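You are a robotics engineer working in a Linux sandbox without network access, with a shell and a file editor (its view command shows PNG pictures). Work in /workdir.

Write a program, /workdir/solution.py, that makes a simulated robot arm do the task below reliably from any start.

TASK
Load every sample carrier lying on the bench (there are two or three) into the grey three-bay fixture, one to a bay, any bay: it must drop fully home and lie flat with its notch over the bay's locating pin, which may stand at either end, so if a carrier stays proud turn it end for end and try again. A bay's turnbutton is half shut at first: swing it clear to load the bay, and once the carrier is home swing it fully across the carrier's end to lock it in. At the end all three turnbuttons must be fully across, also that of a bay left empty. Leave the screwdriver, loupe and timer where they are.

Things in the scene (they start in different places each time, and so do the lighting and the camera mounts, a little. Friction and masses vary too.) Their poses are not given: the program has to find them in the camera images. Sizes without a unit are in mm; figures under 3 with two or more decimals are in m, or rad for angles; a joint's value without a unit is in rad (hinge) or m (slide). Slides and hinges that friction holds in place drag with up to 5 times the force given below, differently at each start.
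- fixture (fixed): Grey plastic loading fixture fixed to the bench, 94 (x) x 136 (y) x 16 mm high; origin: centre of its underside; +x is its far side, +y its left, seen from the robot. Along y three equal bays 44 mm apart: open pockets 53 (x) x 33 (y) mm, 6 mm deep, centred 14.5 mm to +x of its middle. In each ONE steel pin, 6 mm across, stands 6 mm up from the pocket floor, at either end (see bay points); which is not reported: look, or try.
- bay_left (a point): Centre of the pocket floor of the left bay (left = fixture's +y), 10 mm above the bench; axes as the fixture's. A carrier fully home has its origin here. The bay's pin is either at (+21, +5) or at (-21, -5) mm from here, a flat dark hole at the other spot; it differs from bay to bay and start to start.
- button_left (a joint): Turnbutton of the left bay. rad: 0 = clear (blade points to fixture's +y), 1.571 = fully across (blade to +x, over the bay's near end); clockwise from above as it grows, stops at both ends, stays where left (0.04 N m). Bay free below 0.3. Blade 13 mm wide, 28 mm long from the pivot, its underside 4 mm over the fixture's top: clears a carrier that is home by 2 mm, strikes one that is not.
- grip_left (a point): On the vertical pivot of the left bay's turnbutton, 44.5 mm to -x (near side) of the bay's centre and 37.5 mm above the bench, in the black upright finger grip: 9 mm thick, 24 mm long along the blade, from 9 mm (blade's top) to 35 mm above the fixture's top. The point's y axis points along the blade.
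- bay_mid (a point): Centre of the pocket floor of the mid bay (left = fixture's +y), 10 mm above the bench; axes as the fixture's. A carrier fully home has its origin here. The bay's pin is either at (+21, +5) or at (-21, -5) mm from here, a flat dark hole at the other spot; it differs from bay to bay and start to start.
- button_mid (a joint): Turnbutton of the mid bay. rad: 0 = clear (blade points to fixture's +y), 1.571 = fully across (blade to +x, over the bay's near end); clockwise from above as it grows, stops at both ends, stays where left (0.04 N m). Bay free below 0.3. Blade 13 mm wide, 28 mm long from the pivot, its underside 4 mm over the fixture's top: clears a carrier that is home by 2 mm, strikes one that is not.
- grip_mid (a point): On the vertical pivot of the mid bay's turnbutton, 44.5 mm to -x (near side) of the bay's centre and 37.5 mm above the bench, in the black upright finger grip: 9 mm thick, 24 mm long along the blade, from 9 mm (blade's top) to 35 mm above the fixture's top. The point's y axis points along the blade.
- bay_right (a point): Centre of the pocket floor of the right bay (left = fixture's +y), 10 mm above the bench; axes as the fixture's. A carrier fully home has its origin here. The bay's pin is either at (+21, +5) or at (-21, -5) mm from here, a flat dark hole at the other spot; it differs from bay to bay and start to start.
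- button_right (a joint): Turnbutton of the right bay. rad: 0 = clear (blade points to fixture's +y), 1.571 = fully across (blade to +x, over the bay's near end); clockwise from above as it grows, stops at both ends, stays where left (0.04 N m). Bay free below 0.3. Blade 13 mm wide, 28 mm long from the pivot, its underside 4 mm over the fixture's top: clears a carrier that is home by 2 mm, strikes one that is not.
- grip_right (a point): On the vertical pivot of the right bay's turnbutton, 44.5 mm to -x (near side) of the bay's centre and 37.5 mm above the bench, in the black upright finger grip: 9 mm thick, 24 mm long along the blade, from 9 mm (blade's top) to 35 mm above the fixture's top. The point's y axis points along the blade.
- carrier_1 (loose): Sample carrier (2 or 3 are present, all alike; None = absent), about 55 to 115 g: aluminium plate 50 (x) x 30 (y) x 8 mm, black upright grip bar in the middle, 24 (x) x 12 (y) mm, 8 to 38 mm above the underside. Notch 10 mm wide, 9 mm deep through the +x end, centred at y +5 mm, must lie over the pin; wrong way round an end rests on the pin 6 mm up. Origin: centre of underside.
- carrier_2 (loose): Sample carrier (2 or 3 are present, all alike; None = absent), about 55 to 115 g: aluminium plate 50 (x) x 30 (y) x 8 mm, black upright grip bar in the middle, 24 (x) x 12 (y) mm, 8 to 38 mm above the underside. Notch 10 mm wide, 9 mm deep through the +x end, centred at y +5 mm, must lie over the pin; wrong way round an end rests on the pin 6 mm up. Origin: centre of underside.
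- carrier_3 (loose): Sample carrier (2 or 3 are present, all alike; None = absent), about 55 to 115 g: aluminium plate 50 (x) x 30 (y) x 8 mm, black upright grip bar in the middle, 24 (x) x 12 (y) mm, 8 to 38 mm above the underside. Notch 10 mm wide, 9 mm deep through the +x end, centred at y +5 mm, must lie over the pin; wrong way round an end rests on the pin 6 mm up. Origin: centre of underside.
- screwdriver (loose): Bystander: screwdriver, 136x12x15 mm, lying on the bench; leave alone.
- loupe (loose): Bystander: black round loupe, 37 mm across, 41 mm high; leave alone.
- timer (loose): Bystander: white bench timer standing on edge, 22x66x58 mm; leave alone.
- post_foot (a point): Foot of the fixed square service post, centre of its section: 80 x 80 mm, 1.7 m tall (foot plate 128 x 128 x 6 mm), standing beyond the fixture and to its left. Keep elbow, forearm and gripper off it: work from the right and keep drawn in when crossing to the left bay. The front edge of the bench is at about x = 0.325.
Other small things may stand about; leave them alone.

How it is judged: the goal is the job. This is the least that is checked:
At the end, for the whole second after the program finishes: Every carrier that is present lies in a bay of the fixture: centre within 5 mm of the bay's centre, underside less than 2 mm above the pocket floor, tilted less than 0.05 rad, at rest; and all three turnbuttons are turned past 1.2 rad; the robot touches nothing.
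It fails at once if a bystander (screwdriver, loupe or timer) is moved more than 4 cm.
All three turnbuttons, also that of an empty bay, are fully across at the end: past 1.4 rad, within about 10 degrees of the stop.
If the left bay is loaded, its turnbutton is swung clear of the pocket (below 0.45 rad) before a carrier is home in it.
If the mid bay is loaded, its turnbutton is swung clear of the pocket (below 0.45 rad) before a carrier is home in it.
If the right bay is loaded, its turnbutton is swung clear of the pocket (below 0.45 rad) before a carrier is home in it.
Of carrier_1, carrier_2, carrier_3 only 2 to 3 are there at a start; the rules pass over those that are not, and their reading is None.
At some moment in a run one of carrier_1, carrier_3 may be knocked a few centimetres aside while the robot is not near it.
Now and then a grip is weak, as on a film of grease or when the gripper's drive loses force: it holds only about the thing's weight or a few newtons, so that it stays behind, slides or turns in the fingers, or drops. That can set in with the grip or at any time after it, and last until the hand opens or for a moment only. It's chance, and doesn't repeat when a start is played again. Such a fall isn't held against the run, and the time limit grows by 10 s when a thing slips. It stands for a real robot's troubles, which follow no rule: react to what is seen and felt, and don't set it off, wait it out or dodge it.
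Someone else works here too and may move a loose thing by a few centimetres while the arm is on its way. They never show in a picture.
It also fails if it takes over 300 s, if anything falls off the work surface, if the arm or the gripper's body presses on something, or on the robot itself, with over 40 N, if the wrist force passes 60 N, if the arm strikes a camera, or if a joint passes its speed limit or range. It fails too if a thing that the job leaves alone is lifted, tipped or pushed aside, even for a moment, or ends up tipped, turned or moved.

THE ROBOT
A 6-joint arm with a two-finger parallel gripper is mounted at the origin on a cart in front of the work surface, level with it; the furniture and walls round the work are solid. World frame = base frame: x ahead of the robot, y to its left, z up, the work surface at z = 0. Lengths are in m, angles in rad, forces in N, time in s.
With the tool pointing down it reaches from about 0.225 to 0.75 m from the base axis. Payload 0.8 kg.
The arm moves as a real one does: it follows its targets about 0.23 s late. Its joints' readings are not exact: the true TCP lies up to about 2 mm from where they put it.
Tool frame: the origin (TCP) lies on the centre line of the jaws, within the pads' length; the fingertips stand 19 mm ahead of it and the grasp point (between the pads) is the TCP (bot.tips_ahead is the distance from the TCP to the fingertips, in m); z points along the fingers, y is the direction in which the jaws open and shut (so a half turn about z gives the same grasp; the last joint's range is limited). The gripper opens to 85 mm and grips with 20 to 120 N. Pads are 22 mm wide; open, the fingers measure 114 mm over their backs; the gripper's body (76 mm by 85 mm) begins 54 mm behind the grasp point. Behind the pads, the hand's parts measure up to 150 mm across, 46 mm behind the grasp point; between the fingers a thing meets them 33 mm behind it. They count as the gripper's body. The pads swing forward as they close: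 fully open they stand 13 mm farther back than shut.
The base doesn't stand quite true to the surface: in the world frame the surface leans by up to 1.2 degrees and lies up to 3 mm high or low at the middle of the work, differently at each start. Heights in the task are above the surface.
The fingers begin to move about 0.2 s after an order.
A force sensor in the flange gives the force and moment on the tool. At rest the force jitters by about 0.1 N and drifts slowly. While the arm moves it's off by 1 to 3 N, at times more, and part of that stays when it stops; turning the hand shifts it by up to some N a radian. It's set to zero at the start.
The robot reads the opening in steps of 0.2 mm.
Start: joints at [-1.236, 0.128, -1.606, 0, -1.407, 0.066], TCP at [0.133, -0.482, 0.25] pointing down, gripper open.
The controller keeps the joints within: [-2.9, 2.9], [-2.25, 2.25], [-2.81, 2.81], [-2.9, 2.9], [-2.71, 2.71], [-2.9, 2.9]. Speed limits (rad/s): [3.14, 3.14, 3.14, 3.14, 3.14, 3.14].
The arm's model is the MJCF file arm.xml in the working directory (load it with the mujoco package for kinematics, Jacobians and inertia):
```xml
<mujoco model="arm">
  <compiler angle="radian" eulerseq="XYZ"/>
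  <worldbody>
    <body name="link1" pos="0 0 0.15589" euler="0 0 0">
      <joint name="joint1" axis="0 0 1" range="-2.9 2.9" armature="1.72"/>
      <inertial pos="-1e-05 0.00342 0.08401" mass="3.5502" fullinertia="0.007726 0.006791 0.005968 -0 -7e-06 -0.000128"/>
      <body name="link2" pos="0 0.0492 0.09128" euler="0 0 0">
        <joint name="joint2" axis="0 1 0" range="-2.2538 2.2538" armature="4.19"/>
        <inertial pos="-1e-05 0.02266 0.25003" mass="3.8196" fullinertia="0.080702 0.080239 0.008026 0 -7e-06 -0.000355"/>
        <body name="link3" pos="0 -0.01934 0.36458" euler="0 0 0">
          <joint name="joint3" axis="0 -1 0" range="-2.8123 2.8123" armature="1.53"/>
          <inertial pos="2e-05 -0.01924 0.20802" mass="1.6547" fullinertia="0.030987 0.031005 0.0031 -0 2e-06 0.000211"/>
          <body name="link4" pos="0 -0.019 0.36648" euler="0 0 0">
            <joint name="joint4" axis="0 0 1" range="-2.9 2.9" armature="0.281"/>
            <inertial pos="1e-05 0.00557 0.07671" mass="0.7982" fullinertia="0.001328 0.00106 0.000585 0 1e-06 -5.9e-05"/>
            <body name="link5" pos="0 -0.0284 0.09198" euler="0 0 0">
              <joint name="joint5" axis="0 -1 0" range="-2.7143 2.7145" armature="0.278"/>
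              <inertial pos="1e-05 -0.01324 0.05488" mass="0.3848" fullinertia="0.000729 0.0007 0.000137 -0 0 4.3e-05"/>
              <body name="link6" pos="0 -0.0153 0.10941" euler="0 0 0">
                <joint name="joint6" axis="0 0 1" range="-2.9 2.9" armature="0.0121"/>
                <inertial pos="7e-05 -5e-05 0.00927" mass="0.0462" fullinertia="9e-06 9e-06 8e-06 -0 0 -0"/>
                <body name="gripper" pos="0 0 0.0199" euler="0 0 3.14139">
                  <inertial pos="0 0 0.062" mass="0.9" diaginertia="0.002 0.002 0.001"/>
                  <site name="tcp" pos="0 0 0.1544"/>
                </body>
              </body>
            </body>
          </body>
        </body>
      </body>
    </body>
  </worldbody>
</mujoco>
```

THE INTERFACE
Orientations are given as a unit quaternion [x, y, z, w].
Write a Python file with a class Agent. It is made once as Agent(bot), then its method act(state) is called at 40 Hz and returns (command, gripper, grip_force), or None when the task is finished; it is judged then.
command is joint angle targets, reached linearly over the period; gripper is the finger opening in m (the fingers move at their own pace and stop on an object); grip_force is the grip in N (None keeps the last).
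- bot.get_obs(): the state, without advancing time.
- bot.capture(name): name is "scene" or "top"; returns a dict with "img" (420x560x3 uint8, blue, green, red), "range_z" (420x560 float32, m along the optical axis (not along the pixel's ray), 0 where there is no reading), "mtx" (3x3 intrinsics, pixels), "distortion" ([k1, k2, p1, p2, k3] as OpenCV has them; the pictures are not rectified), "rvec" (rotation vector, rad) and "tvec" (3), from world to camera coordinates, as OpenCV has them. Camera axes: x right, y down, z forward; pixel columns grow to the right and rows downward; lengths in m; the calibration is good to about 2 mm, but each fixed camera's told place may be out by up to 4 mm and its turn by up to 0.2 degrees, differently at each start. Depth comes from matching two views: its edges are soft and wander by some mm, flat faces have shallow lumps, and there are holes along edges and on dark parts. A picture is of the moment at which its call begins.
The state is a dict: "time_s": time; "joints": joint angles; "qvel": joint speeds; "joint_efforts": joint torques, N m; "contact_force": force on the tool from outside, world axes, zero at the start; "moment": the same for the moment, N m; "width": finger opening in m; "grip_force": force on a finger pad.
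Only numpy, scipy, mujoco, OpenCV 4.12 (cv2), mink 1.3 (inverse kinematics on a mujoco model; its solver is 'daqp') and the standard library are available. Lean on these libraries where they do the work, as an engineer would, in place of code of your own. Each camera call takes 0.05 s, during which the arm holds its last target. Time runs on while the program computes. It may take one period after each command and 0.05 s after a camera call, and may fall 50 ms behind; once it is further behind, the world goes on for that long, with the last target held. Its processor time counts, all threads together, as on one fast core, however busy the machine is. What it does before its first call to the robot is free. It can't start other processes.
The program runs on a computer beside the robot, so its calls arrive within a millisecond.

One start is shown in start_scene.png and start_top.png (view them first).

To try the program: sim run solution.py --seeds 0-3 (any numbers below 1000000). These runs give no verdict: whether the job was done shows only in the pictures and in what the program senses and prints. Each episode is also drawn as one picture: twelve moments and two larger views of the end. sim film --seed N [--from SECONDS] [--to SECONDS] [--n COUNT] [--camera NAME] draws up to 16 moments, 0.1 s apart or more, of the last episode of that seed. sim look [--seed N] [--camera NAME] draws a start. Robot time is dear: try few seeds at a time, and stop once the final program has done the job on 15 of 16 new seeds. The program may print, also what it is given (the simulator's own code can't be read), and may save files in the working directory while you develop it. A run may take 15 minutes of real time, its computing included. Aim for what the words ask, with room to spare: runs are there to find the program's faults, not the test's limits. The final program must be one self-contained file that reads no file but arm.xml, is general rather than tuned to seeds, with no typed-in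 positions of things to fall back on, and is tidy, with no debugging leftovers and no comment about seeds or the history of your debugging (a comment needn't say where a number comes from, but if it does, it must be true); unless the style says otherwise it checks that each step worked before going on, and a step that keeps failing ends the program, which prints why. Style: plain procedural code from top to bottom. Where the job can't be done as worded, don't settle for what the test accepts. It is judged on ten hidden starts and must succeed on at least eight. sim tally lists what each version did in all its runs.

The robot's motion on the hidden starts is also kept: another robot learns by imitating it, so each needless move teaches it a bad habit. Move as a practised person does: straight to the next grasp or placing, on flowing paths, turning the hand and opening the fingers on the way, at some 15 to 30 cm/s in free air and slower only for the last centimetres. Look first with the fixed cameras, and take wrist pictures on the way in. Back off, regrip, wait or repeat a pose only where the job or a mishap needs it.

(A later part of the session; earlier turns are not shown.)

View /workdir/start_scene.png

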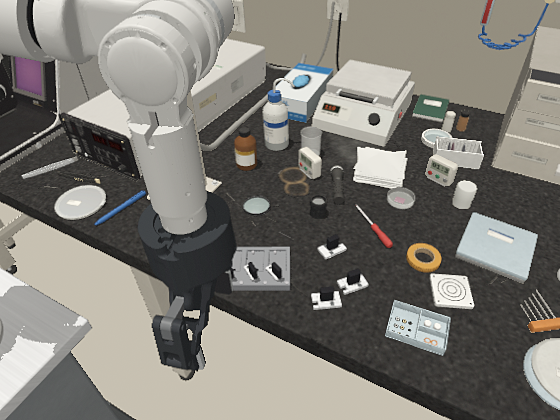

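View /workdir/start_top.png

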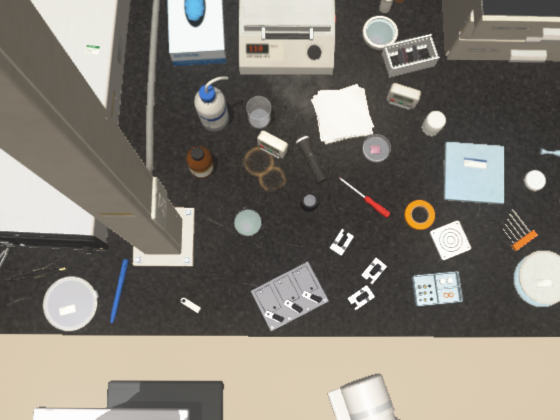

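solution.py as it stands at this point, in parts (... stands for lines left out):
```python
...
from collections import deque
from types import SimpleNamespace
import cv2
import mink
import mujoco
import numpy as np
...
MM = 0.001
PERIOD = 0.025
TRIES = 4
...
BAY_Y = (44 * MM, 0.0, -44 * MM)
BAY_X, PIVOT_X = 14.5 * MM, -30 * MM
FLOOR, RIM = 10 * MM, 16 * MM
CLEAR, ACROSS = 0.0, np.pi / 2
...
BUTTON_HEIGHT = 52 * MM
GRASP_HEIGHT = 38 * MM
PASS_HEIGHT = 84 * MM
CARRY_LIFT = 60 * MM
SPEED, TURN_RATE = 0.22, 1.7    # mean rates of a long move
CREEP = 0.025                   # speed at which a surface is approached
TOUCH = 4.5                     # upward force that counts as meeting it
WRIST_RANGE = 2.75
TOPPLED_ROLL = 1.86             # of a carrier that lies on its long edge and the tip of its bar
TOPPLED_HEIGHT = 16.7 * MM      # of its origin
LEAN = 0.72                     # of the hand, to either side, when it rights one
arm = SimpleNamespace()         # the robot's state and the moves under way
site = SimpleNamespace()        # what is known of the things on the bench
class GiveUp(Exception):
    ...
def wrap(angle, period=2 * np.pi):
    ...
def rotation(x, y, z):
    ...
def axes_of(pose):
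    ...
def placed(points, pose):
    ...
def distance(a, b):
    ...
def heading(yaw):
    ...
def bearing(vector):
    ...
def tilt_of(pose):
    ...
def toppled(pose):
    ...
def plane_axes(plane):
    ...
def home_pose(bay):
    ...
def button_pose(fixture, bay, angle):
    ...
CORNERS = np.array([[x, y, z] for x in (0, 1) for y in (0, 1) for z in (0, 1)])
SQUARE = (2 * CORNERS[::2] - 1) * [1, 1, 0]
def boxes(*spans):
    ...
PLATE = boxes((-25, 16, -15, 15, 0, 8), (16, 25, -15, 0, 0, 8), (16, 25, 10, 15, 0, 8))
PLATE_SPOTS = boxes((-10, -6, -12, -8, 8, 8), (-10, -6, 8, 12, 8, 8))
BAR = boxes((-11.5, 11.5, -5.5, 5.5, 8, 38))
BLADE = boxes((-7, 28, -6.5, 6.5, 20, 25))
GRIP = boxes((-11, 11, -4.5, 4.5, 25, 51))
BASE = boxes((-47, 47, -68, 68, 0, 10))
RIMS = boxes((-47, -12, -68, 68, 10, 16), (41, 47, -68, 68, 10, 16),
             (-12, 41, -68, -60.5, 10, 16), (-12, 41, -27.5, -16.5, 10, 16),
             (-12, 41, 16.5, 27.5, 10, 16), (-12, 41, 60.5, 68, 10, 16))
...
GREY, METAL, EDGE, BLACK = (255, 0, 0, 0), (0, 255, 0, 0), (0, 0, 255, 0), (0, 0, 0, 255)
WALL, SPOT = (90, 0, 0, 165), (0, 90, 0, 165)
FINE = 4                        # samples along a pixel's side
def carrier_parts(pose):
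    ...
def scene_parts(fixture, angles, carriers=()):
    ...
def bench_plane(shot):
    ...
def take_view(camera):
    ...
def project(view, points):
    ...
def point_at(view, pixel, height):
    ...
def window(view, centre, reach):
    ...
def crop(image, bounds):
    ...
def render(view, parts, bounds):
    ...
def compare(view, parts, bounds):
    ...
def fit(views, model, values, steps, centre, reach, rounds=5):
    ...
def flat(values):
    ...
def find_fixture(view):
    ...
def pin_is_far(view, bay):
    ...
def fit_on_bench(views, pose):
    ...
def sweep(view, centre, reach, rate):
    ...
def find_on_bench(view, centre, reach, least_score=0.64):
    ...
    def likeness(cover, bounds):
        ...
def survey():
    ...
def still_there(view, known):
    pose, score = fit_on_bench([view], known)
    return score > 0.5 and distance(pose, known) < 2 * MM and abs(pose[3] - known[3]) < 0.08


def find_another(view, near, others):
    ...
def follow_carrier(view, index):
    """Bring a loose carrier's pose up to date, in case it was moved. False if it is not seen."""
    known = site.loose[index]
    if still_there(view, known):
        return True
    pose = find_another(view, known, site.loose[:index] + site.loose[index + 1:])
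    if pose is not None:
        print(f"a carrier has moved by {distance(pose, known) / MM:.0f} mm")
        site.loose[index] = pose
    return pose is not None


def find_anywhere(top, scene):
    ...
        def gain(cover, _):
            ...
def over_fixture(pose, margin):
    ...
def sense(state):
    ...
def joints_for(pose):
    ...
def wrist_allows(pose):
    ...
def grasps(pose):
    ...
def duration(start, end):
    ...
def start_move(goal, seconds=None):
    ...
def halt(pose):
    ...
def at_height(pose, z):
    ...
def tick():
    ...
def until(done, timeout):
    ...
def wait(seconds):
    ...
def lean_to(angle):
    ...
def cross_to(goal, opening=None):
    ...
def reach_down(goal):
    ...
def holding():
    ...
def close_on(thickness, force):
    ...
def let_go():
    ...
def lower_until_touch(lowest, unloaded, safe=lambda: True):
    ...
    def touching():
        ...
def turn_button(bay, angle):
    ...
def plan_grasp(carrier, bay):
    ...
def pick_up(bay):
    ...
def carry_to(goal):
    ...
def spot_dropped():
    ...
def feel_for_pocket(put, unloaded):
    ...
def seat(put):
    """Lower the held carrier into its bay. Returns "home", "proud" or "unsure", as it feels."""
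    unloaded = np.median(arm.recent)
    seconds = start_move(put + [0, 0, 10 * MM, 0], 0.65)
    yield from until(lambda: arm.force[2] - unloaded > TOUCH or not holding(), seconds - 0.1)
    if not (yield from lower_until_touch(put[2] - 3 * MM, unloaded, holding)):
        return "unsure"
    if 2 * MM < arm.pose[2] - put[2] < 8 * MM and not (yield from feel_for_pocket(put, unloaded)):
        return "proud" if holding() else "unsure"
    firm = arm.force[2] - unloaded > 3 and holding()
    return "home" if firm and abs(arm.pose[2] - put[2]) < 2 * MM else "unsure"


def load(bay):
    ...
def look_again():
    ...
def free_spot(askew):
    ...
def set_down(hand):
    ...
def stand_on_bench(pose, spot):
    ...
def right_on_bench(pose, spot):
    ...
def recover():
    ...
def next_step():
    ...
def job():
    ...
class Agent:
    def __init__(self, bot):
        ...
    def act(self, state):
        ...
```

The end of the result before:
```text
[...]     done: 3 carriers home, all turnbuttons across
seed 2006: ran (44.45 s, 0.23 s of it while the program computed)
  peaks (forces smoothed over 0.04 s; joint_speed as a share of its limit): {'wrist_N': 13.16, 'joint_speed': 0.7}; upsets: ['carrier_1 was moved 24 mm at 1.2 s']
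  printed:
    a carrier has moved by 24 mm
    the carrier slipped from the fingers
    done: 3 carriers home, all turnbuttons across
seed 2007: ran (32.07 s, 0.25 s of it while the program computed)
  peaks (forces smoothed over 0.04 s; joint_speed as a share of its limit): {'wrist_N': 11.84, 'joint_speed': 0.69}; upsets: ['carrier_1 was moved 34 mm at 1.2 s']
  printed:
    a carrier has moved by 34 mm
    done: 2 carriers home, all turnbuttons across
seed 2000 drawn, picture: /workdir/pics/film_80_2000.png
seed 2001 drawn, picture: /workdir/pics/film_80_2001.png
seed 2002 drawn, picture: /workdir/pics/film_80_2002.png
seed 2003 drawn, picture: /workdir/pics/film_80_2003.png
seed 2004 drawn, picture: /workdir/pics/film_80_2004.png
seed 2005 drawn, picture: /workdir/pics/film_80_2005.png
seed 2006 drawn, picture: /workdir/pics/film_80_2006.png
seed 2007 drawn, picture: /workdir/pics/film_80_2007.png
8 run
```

```bash
cd /workdir; cat > crop.py <<'E'
import cv2,sys,glob,numpy as np
ims=[]
for f in sys.argv[1:]:
    im=cv2.imread(f);c=cv2.resize(im[910:1030,810:1030],None,fx=2.4,fy=2.4,interpolation=cv2.INTER_CUBIC)
    c=(255*(c/255.)**.7).astype(np.uint8);cv2.putText(c,f[-8:-4],(5,20),0,.7,(0,255,255));ims.append(c)
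while len(ims)%3: ims.append(ims[0]*0)
cv2.imwrite('b.png',np.vstack([np.hstack(ims[i:i+3]) for i in range(0,len(ims),3)]))
E
python crop.py pics/film_80_200*.png; sim film --seed 2005 --from 11 --to 33 --n 16; cp pics/part_*_2005.png a.png; cat solution.py devtail.py > dev.py; sim run dev.py --seeds 2005
```

View /workdir/a.png

View /workdir/b.png

```text
picture: /workdir/pics/part_1_2005.png
seed 2005: ran (41.82 s, 0.34 s of it while the program computed)
  peaks (forces smoothed over 0.04 s; joint_speed as a share of its limit): {'wrist_N': 12.47, 'joint_speed': 0.68}; upsets: ['carrier_1 was moved 27 mm at 1.6 s']
  printed:
      4.4 turn_button (0, 0.0) -> True off [ 0.3  -2.84] ang [0.   0.83 0.48]
      7.6 turn_button (1, 0.0) -> True off [ 0.36 -2.93] ang [0.   0.   0.48]
      10.3 turn_button (2, 0.0) -> True off [ 0.37 -2.93] ang [0. 0. 0.]
    a carrier has moved by 27 mm
      16.0 feel_for_pocket  -> True 
      16.0 seat  -> home d [ 0.8 -0.5 -0.5 -0. ] F [-1.9  1.3 10.3]
      22.2 seat  -> home d [ 0.5 -0.4 -0.4  0.1] F [-0.9  0.5  9.5]
      27.2 seat  -> home d [ 0.4 -0.4 -0.2  0.1] F [-1.1  1.1  9.3]
      31.5 turn_button (2, 1.5707963267948966) -> True off [ 0.42 -3.1 ] ang [0.   0.   1.57]
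      35.6 turn_button (1, 1.5707963267948966) -> True off [ 0.44 -3.16] ang [0.   1.57 1.57]
      39.7 turn_button (0, 1.5707963267948966) -> True off [ 0.45 -3.19] ang [1.57 1.57 1.57]
    done: 3 carriers home, all turnbuttons across
    tag 3889_3724
seed 2005 drawn, picture: /workdir/pics/film_81_2005.png
1 run
```

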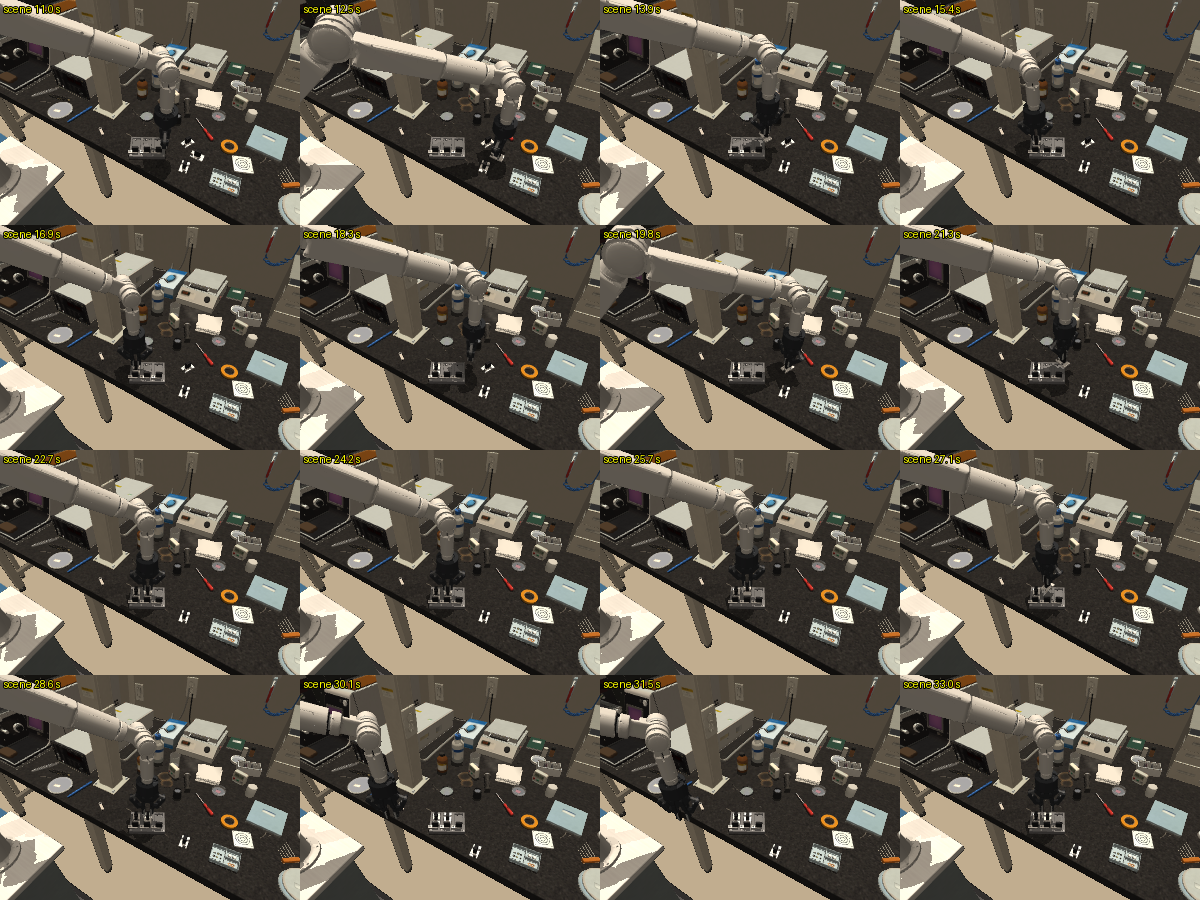

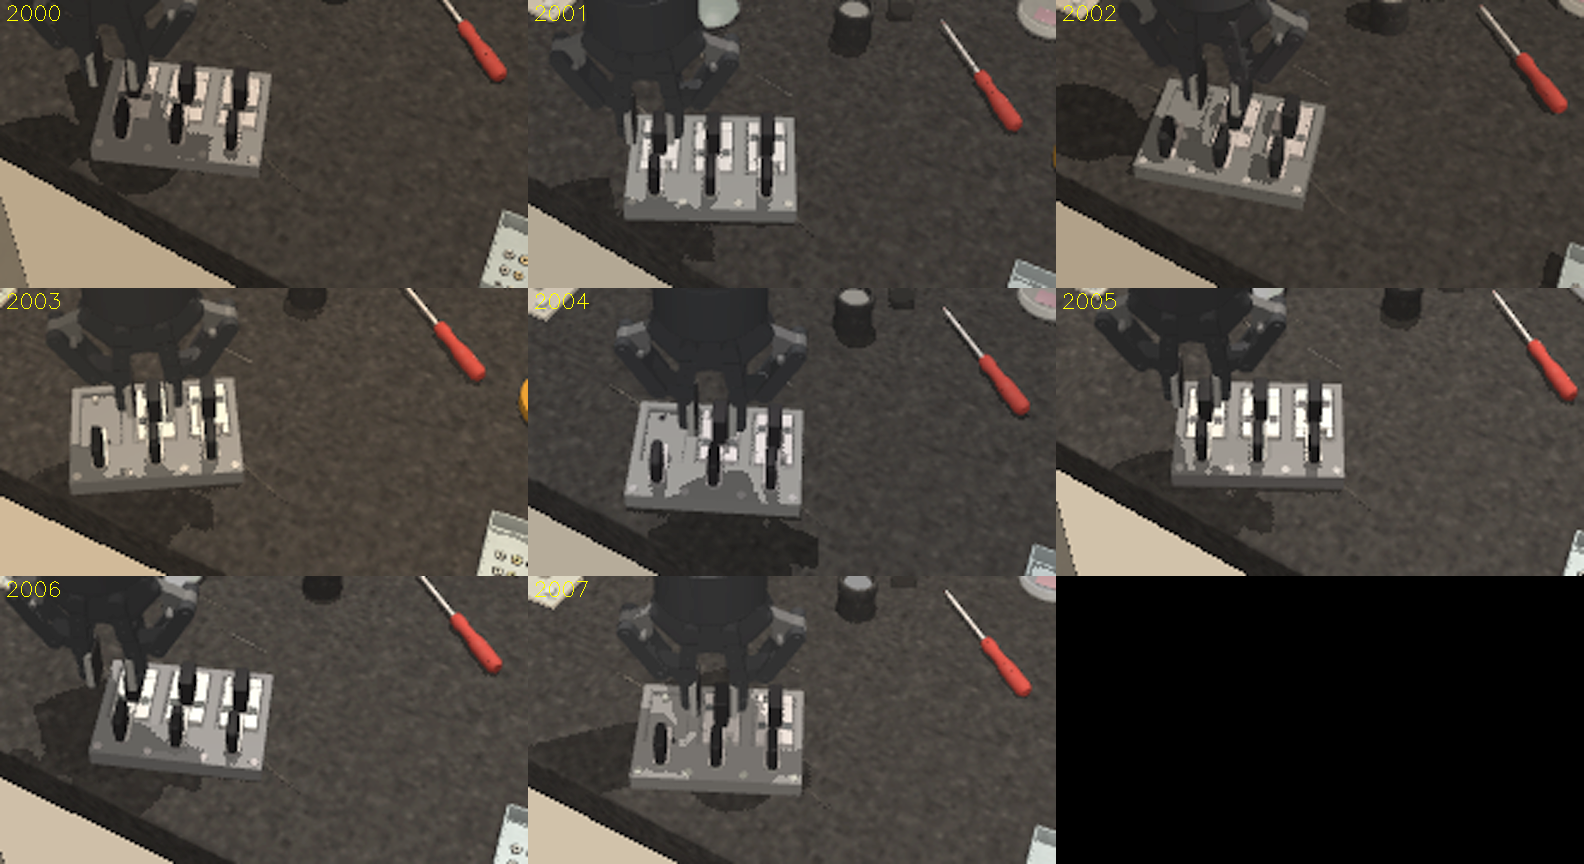

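```bash
cd /workdir; python - <<'E'
s=open('solution.py').read()
def rep(a,b):
    global s
    assert s.count(a)==1,a
    s=s.replace(a,b)
rep("""    if 2 * MM < arm.pose[2] - put[2] < 8 * MM and not (yield from feel_for_pocket(put, unloaded)):
""","""    on_rim_or_pin = abs(arm.pose[2] - put[2] - (RIM - FLOOR)) < 1.5 * MM
    if on_rim_or_pin and not (yield from feel_for_pocket(put, unloaded)):
""")
rep("""    if pose is not None:
        print(f"a carrier has moved by {distance(pose, known) / MM:.0f} mm")
        site.loose[index] = pose
    return pose is not None
""","""    if pose is None:
        return False
    print(f"a carrier has moved by {distance(pose, known) / MM:.0f} mm")
    from_above, score = fit_on_bench([take_view("top")], pose)
    site.loose[index] = from_above if score > 0.8 and distance(from_above, pose) < 3 * MM else pose
    return True
""")
rep("""    if score > 0.5 and""" if False else "return score > 0.5 and distance(pose, known) < 2 * MM","return score > 0.5 and distance(pose, known) < 2.5 * MM")
open('solution.py','w').write(s)
E
sim run solution.py --seeds 3000-3007 | grep -v drawn
```

```text
seed 3000: ran (30.52 s, 0.23 s of it while the program computed)
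  peaks (forces smoothed over 0.04 s; joint_speed as a share of its limit): {'wrist_N': 11.16, 'joint_speed': 0.59}; upsets: ['carrier_1 was moved 17 mm at 1.3 s']
  printed:
    a carrier has moved by 17 mm
    done: 2 carriers home, all turnbuttons across
seed 3001: ran (32.31 s, 0.16 s of it while the program computed)
  peaks (forces smoothed over 0.04 s; joint_speed as a share of its limit): {'wrist_N': 14.13, 'joint_speed': 0.68}
  printed:
    done: 2 carriers home, all turnbuttons across
seed 3002: ran (39.88 s, 0.21 s of it while the program computed)
  peaks (forces smoothed over 0.04 s; joint_speed as a share of its limit): {'wrist_N': 11.88, 'joint_speed': 0.59}; upsets: ['carrier_3 knocked at 13.7 s']
  printed:
    a carrier has moved by 36 mm
    done: 3 carriers home, all turnbuttons across
seed 3003: ran (32.26 s, 0.23 s of it while the program computed)
  peaks (forces smoothed over 0.04 s; joint_speed as a share of its limit): {'wrist_N': 11.18, 'joint_speed': 0.7}
  printed:
    done: 2 carriers home, all turnbuttons across
seed 3004: ran (32.19 s, 0.19 s of it while the program computed)
  peaks (forces smoothed over 0.04 s; joint_speed as a share of its limit): {'wrist_N': 12.1, 'joint_speed': 0.69}
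  printed:
    done: 2 carriers home, all turnbuttons across
seed 3005: ran (44.43 s, 1.08 s of it while the program computed)
  peaks (forces smoothed over 0.04 s; joint_speed as a share of its limit): {'wrist_N': 13.89, 'joint_speed': 0.68}; upsets: ['carrier_1 was moved 35 mm at 1.4 s']
  printed:
    a carrier has moved by 35 mm
    the carrier was not felt to go home
    done: 3 carriers home, all turnbuttons across
seed 3006: ran (33.62 s, 0.82 s of it while the program computed)
  peaks (forces smoothed over 0.04 s; joint_speed as a share of its limit): {'wrist_N': 9.96, 'joint_speed': 0.63}; upsets: ['carrier_1 was moved 27 mm at 1.3 s']
  printed:
    a carrier has moved by 28 mm
    the carrier was not felt to go home
    done: 2 carriers home, all turnbuttons across
seed 3007: ran (40.82 s, 0.22 s of it while the program computed)
  peaks (forces smoothed over 0.04 s; joint_speed as a share of its limit): {'wrist_N': 14.1, 'joint_speed': 0.6}; upsets: ['carrier_1 was moved 22 mm at 1.6 s']
  printed:
    a carrier has moved by 23 mm
    done: 3 carriers home, all turnbuttons across
8 run
```

```bash
cd /workdir; mkdir -p fin; cp pics/film_*_300?.png fin/; sim run solution.py --seeds 3008-3015 | grep -v drawn; cp pics/film_*_3008.png pics/film_*_3009.png pics/film_*_301?.png fin/; python crop.py $(ls fin/*.png | sort -t_ -k3); cat solution.py devtail.py > dev.py; sim run dev.py --seeds 3005,3006 | grep -v "turn_button.*True"
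```

View /workdir/b.png

```text
seed 3008: ran (32.06 s, 0.21 s of it while the program computed)
  peaks (forces smoothed over 0.04 s; joint_speed as a share of its limit): {'wrist_N': 17.65, 'joint_speed': 0.73}; upsets: ['carrier_1 was moved 26 mm at 1.4 s']
  printed:
    a carrier has moved by 26 mm
    done: 2 carriers home, all turnbuttons across
seed 3009: ran (42.38 s, 0.25 s of it while the program computed)
  peaks (forces smoothed over 0.04 s; joint_speed as a share of its limit): {'wrist_N': 11.83, 'joint_speed': 0.66}; upsets: ['carrier_1 was moved 21 mm at 1.2 s']
  printed:
    a carrier has moved by 20 mm
    done: 3 carriers home, all turnbuttons across
seed 3010: ran (41.91 s, 0.18 s of it while the program computed)
  peaks (forces smoothed over 0.04 s; joint_speed as a share of its limit): {'wrist_N': 11.32, 'joint_speed': 0.69}; upsets: ['carrier_1 was moved 18 mm at 1.1 s', 'carrier_3 knocked at 20.7 s']
  printed:
    a carrier has moved by 18 mm
    a carrier has moved by 72 mm
    done: 3 carriers home, all turnbuttons across
seed 3011: ran (43.0 s, 0.23 s of it while the program computed)
  peaks (forces smoothed over 0.04 s; joint_speed as a share of its limit): {'wrist_N': 12.37, 'joint_speed': 0.66}; upsets: ['carrier_1 was moved 27 mm at 1.1 s']
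  printed:
    a carrier has moved by 28 mm
    the carrier slipped from the fingers
    done: 3 carriers home, all turnbuttons across
seed 3012: ran (30.65 s, 0.23 s of it while the program computed)
  peaks (forces smoothed over 0.04 s; joint_speed as a share of its limit): {'wrist_N': 9.71, 'joint_speed': 0.65}
  printed:
    done: 2 carriers home, all turnbuttons across
seed 3013: ran (31.67 s, 0.22 s of it while the program computed)
  peaks (forces smoothed over 0.04 s; joint_speed as a share of its limit): {'wrist_N': 14.92, 'joint_speed': 0.66}
  printed:
    done: 2 carriers home, all turnbuttons across
seed 3014: ran (31.91 s, 0.21 s of it while the program computed)
  peaks (forces smoothed over 0.04 s; joint_speed as a share of its limit): {'wrist_N': 10.0, 'joint_speed': 0.69}; upsets: ['carrier_1 was moved 22 mm at 1.1 s']
  printed:
    a carrier has moved by 22 mm
    done: 2 carriers home, all turnbuttons across
seed 3015: ran (30.46 s, 0.18 s of it while the program computed)
  peaks (forces smoothed over 0.04 s; joint_speed as a share of its limit): {'wrist_N': 10.05, 'joint_speed': 0.59}; upsets: ['carrier_2 was moved 17 mm at 1.4 s']
  printed:
    a carrier has moved by 16 mm
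    done: 2 carriers home, all turnbuttons across
8 run
seed 3005: ran (41.6 s, 0.33 s of it while the program computed)
  peaks (forces smoothed over 0.04 s; joint_speed as a share of its limit): {'wrist_N': 13.88, 'joint_speed': 0.68}; upsets: ['carrier_1 was moved 35 mm at 1.5 s']
  printed:
    a carrier has moved by 35 mm
      15.1 seat  -> home d [ 0.4 -0.4  0.3  0.1] F [ 5.4  5.5 12.8]
      20.7 seat  -> home d [ 0.3 -0.3  0.3  0.1] F [ 5.5  5.6 12.1]
      27.0 seat  -> home d [ 0.4 -0.4  0.3  0.1] F [ 6.7  5.2 10.1]
    done: 3 carriers home, all turnbuttons across
    tag 3779_3652
seed 3006: ran (30.48 s, 0.21 s of it while the program computed)
  peaks (forces smoothed over 0.04 s; joint_speed as a share of its limit): {'wrist_N': 10.64, 'joint_speed': 0.63}; upsets: ['carrier_1 was moved 27 mm at 1.3 s']
  printed:
    a carrier has moved by 28 mm
      14.5 seat  -> home d [ 0.4 -0.3 -0.2  0.1] F [-0.2 -1.3 10.9]
      20.0 seat  -> home d [ 0.4 -0.4 -0.   0.1] F [ 0.9  3.1 10.2]
    done: 2 carriers home, all turnbuttons across
    tag 3772_3809
seed 3005 drawn, picture: /workdir/pics/film_99_3005.png
seed 3006 drawn, picture: /workdir/pics/film_99_3006.png
2 run
```

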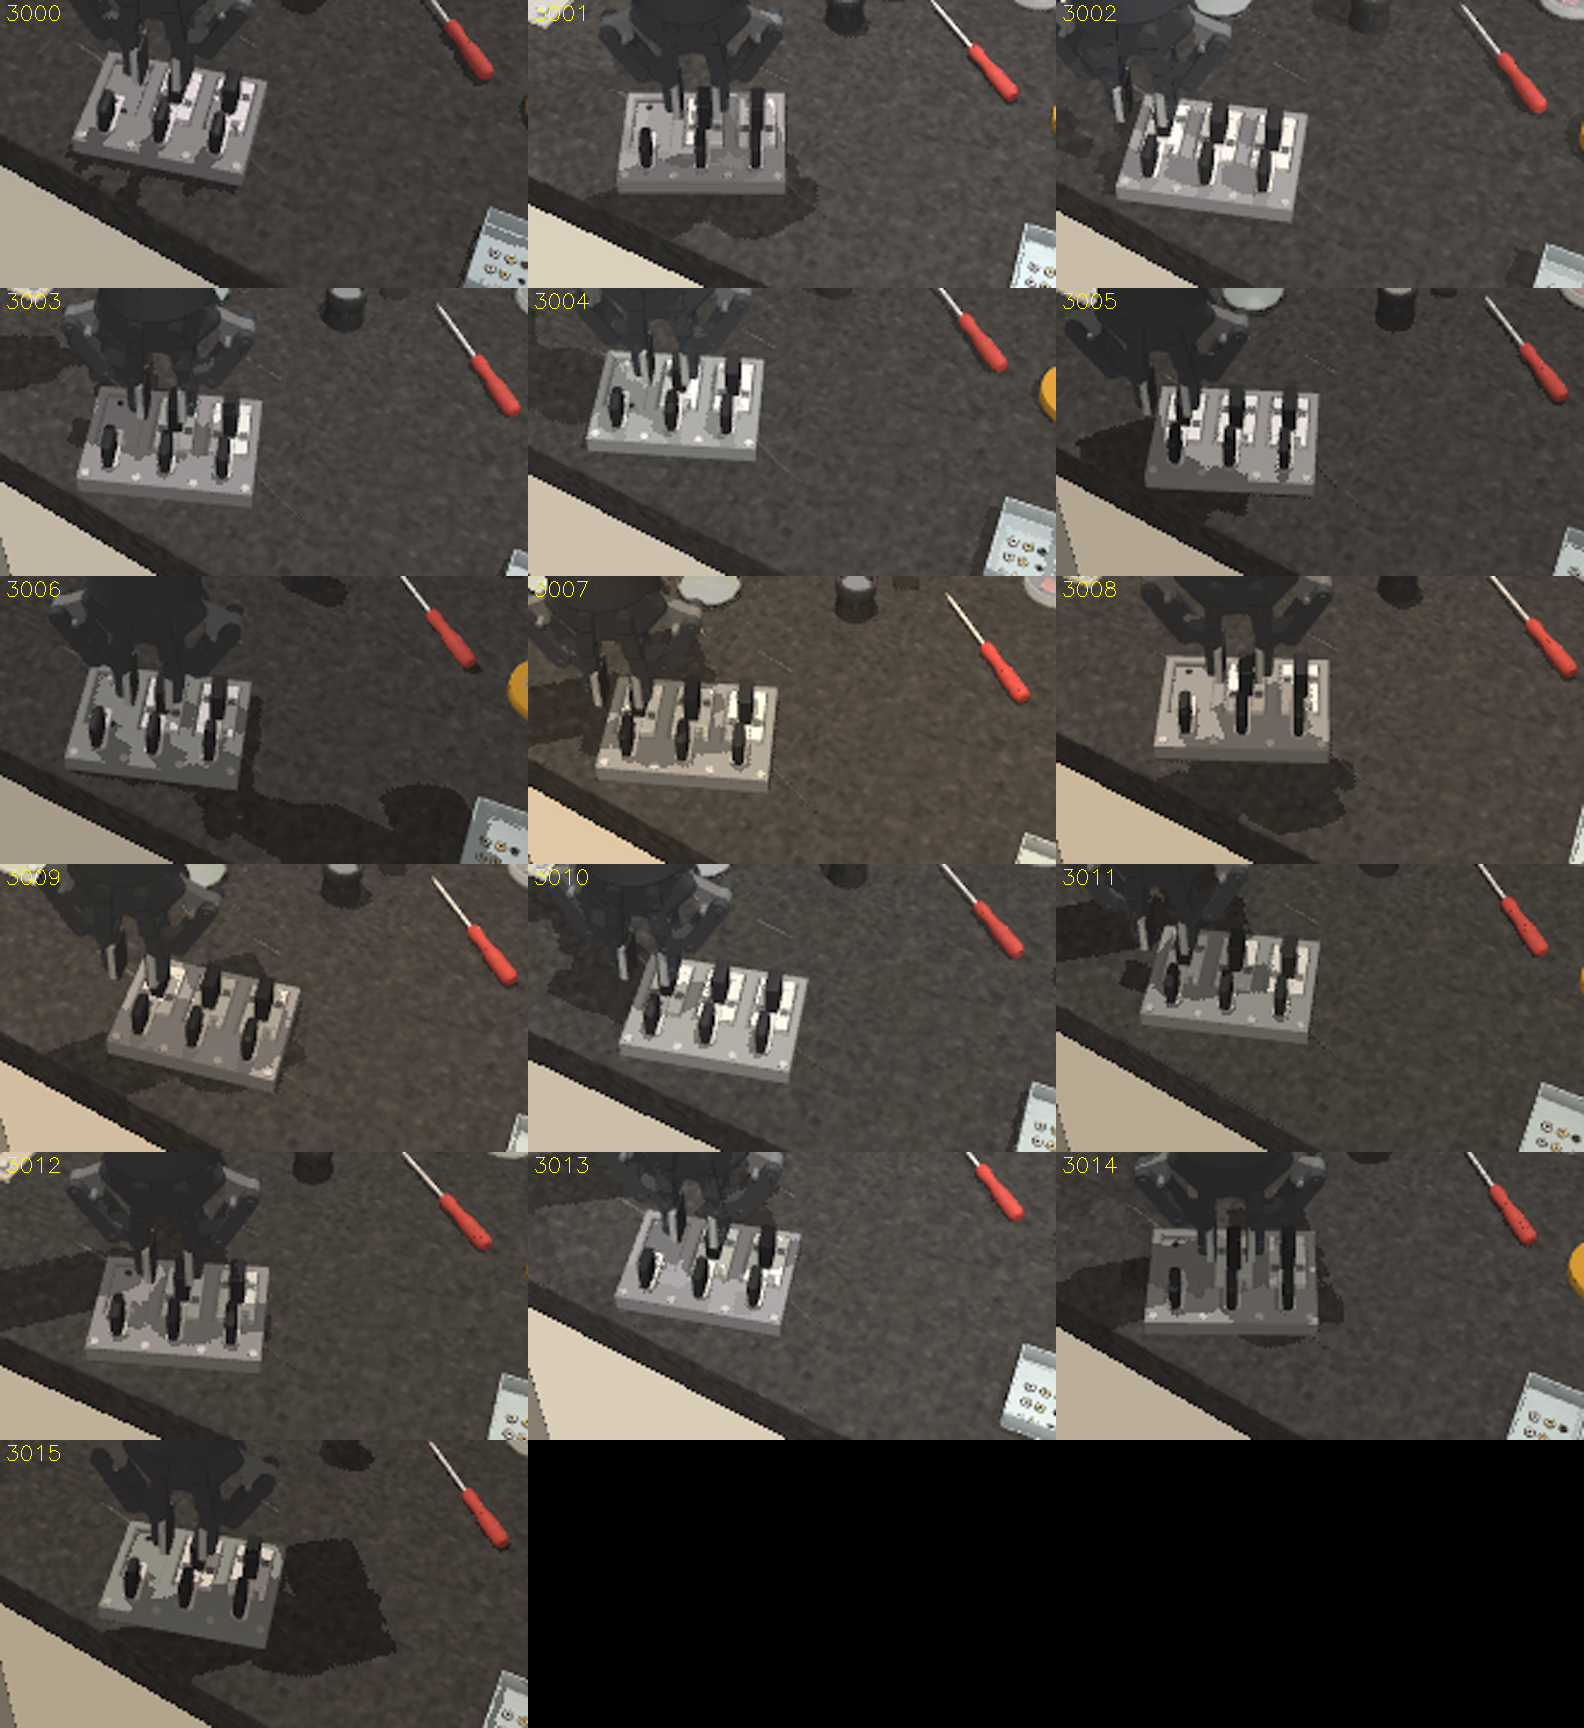

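```bash
cd /workdir; grep -n -i "seed\|debug\|pickle\|open(" solution.py; wc -l solution.py; sim tally solution.py | tail -30; mkdir -p dev_files; mv $(ls *.py | grep -v '^solution.py$') a.png b.png log_*.pkl data logs keep fin dev_files/; rm -rf __pycache__; ls
```

```text
908 solution.py
versions 1-3: 18 runs
version 4, dev.py: 6 runs, on seeds 4-9; peak wrist force 14 N, highest fall 0 mm, largest shift of a thing to be left alone 0 mm
version 5, inj.py: 4 runs, on seeds 4-7; peak wrist force 33 N, highest fall 33 mm, largest shift of a thing to be left alone 0 mm
version 6, inj.py: 4 runs, on seeds 4-7; peak wrist force 19 N, highest fall 33 mm, largest shift of a thing to be left alone 0 mm
version 7, inj.py: 3 runs, on seeds 4,7,10; peak wrist force 15 N, highest fall 33 mm, largest shift of a thing to be left alone 0 mm
version 8, pin.py: 1 runs, on seeds 11; peak wrist force 19 N, highest fall 0 mm, largest shift of a thing to be left alone 0 mm
version 9, grab.py: 30 runs, on seeds 100-129; peak wrist force 0 N, highest fall 0 mm, largest shift of a thing to be left alone 0 mm
version 10, dev.py: 4 runs, on seeds 101,109-110,128; peak wrist force 17 N, highest fall 0 mm, largest shift of a thing to be left alone 0 mm
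version 11, kn.py: 2 runs, on seeds 6,101; peak wrist force 13 N, highest fall 0 mm, largest shift of a thing to be left alone 0 mm
version 12, solution.py: 8 runs, on seeds 2000-2007; peak wrist force 20 N, highest fall 0 mm, largest shift of a thing to be left alone 0 mm
version 13, dev.py: 1 runs, on seeds 2005; peak wrist force 12 N, highest fall 0 mm, largest shift of a thing to be left alone 0 mm
version 14, solution.py as it stands: 16 runs, on seeds 3000-3015; peak wrist force 18 N, highest fall 0 mm, largest shift of a thing to be left alone 0 mm
version 15, dev.py: 2 runs, on seeds 3005-3006; peak wrist force 14 N, highest fall 0 mm, largest shift of a thing to be left alone 0 mm
arm.xml
dev_files
pics
solution.py
start_scene.png
start_top.png
```

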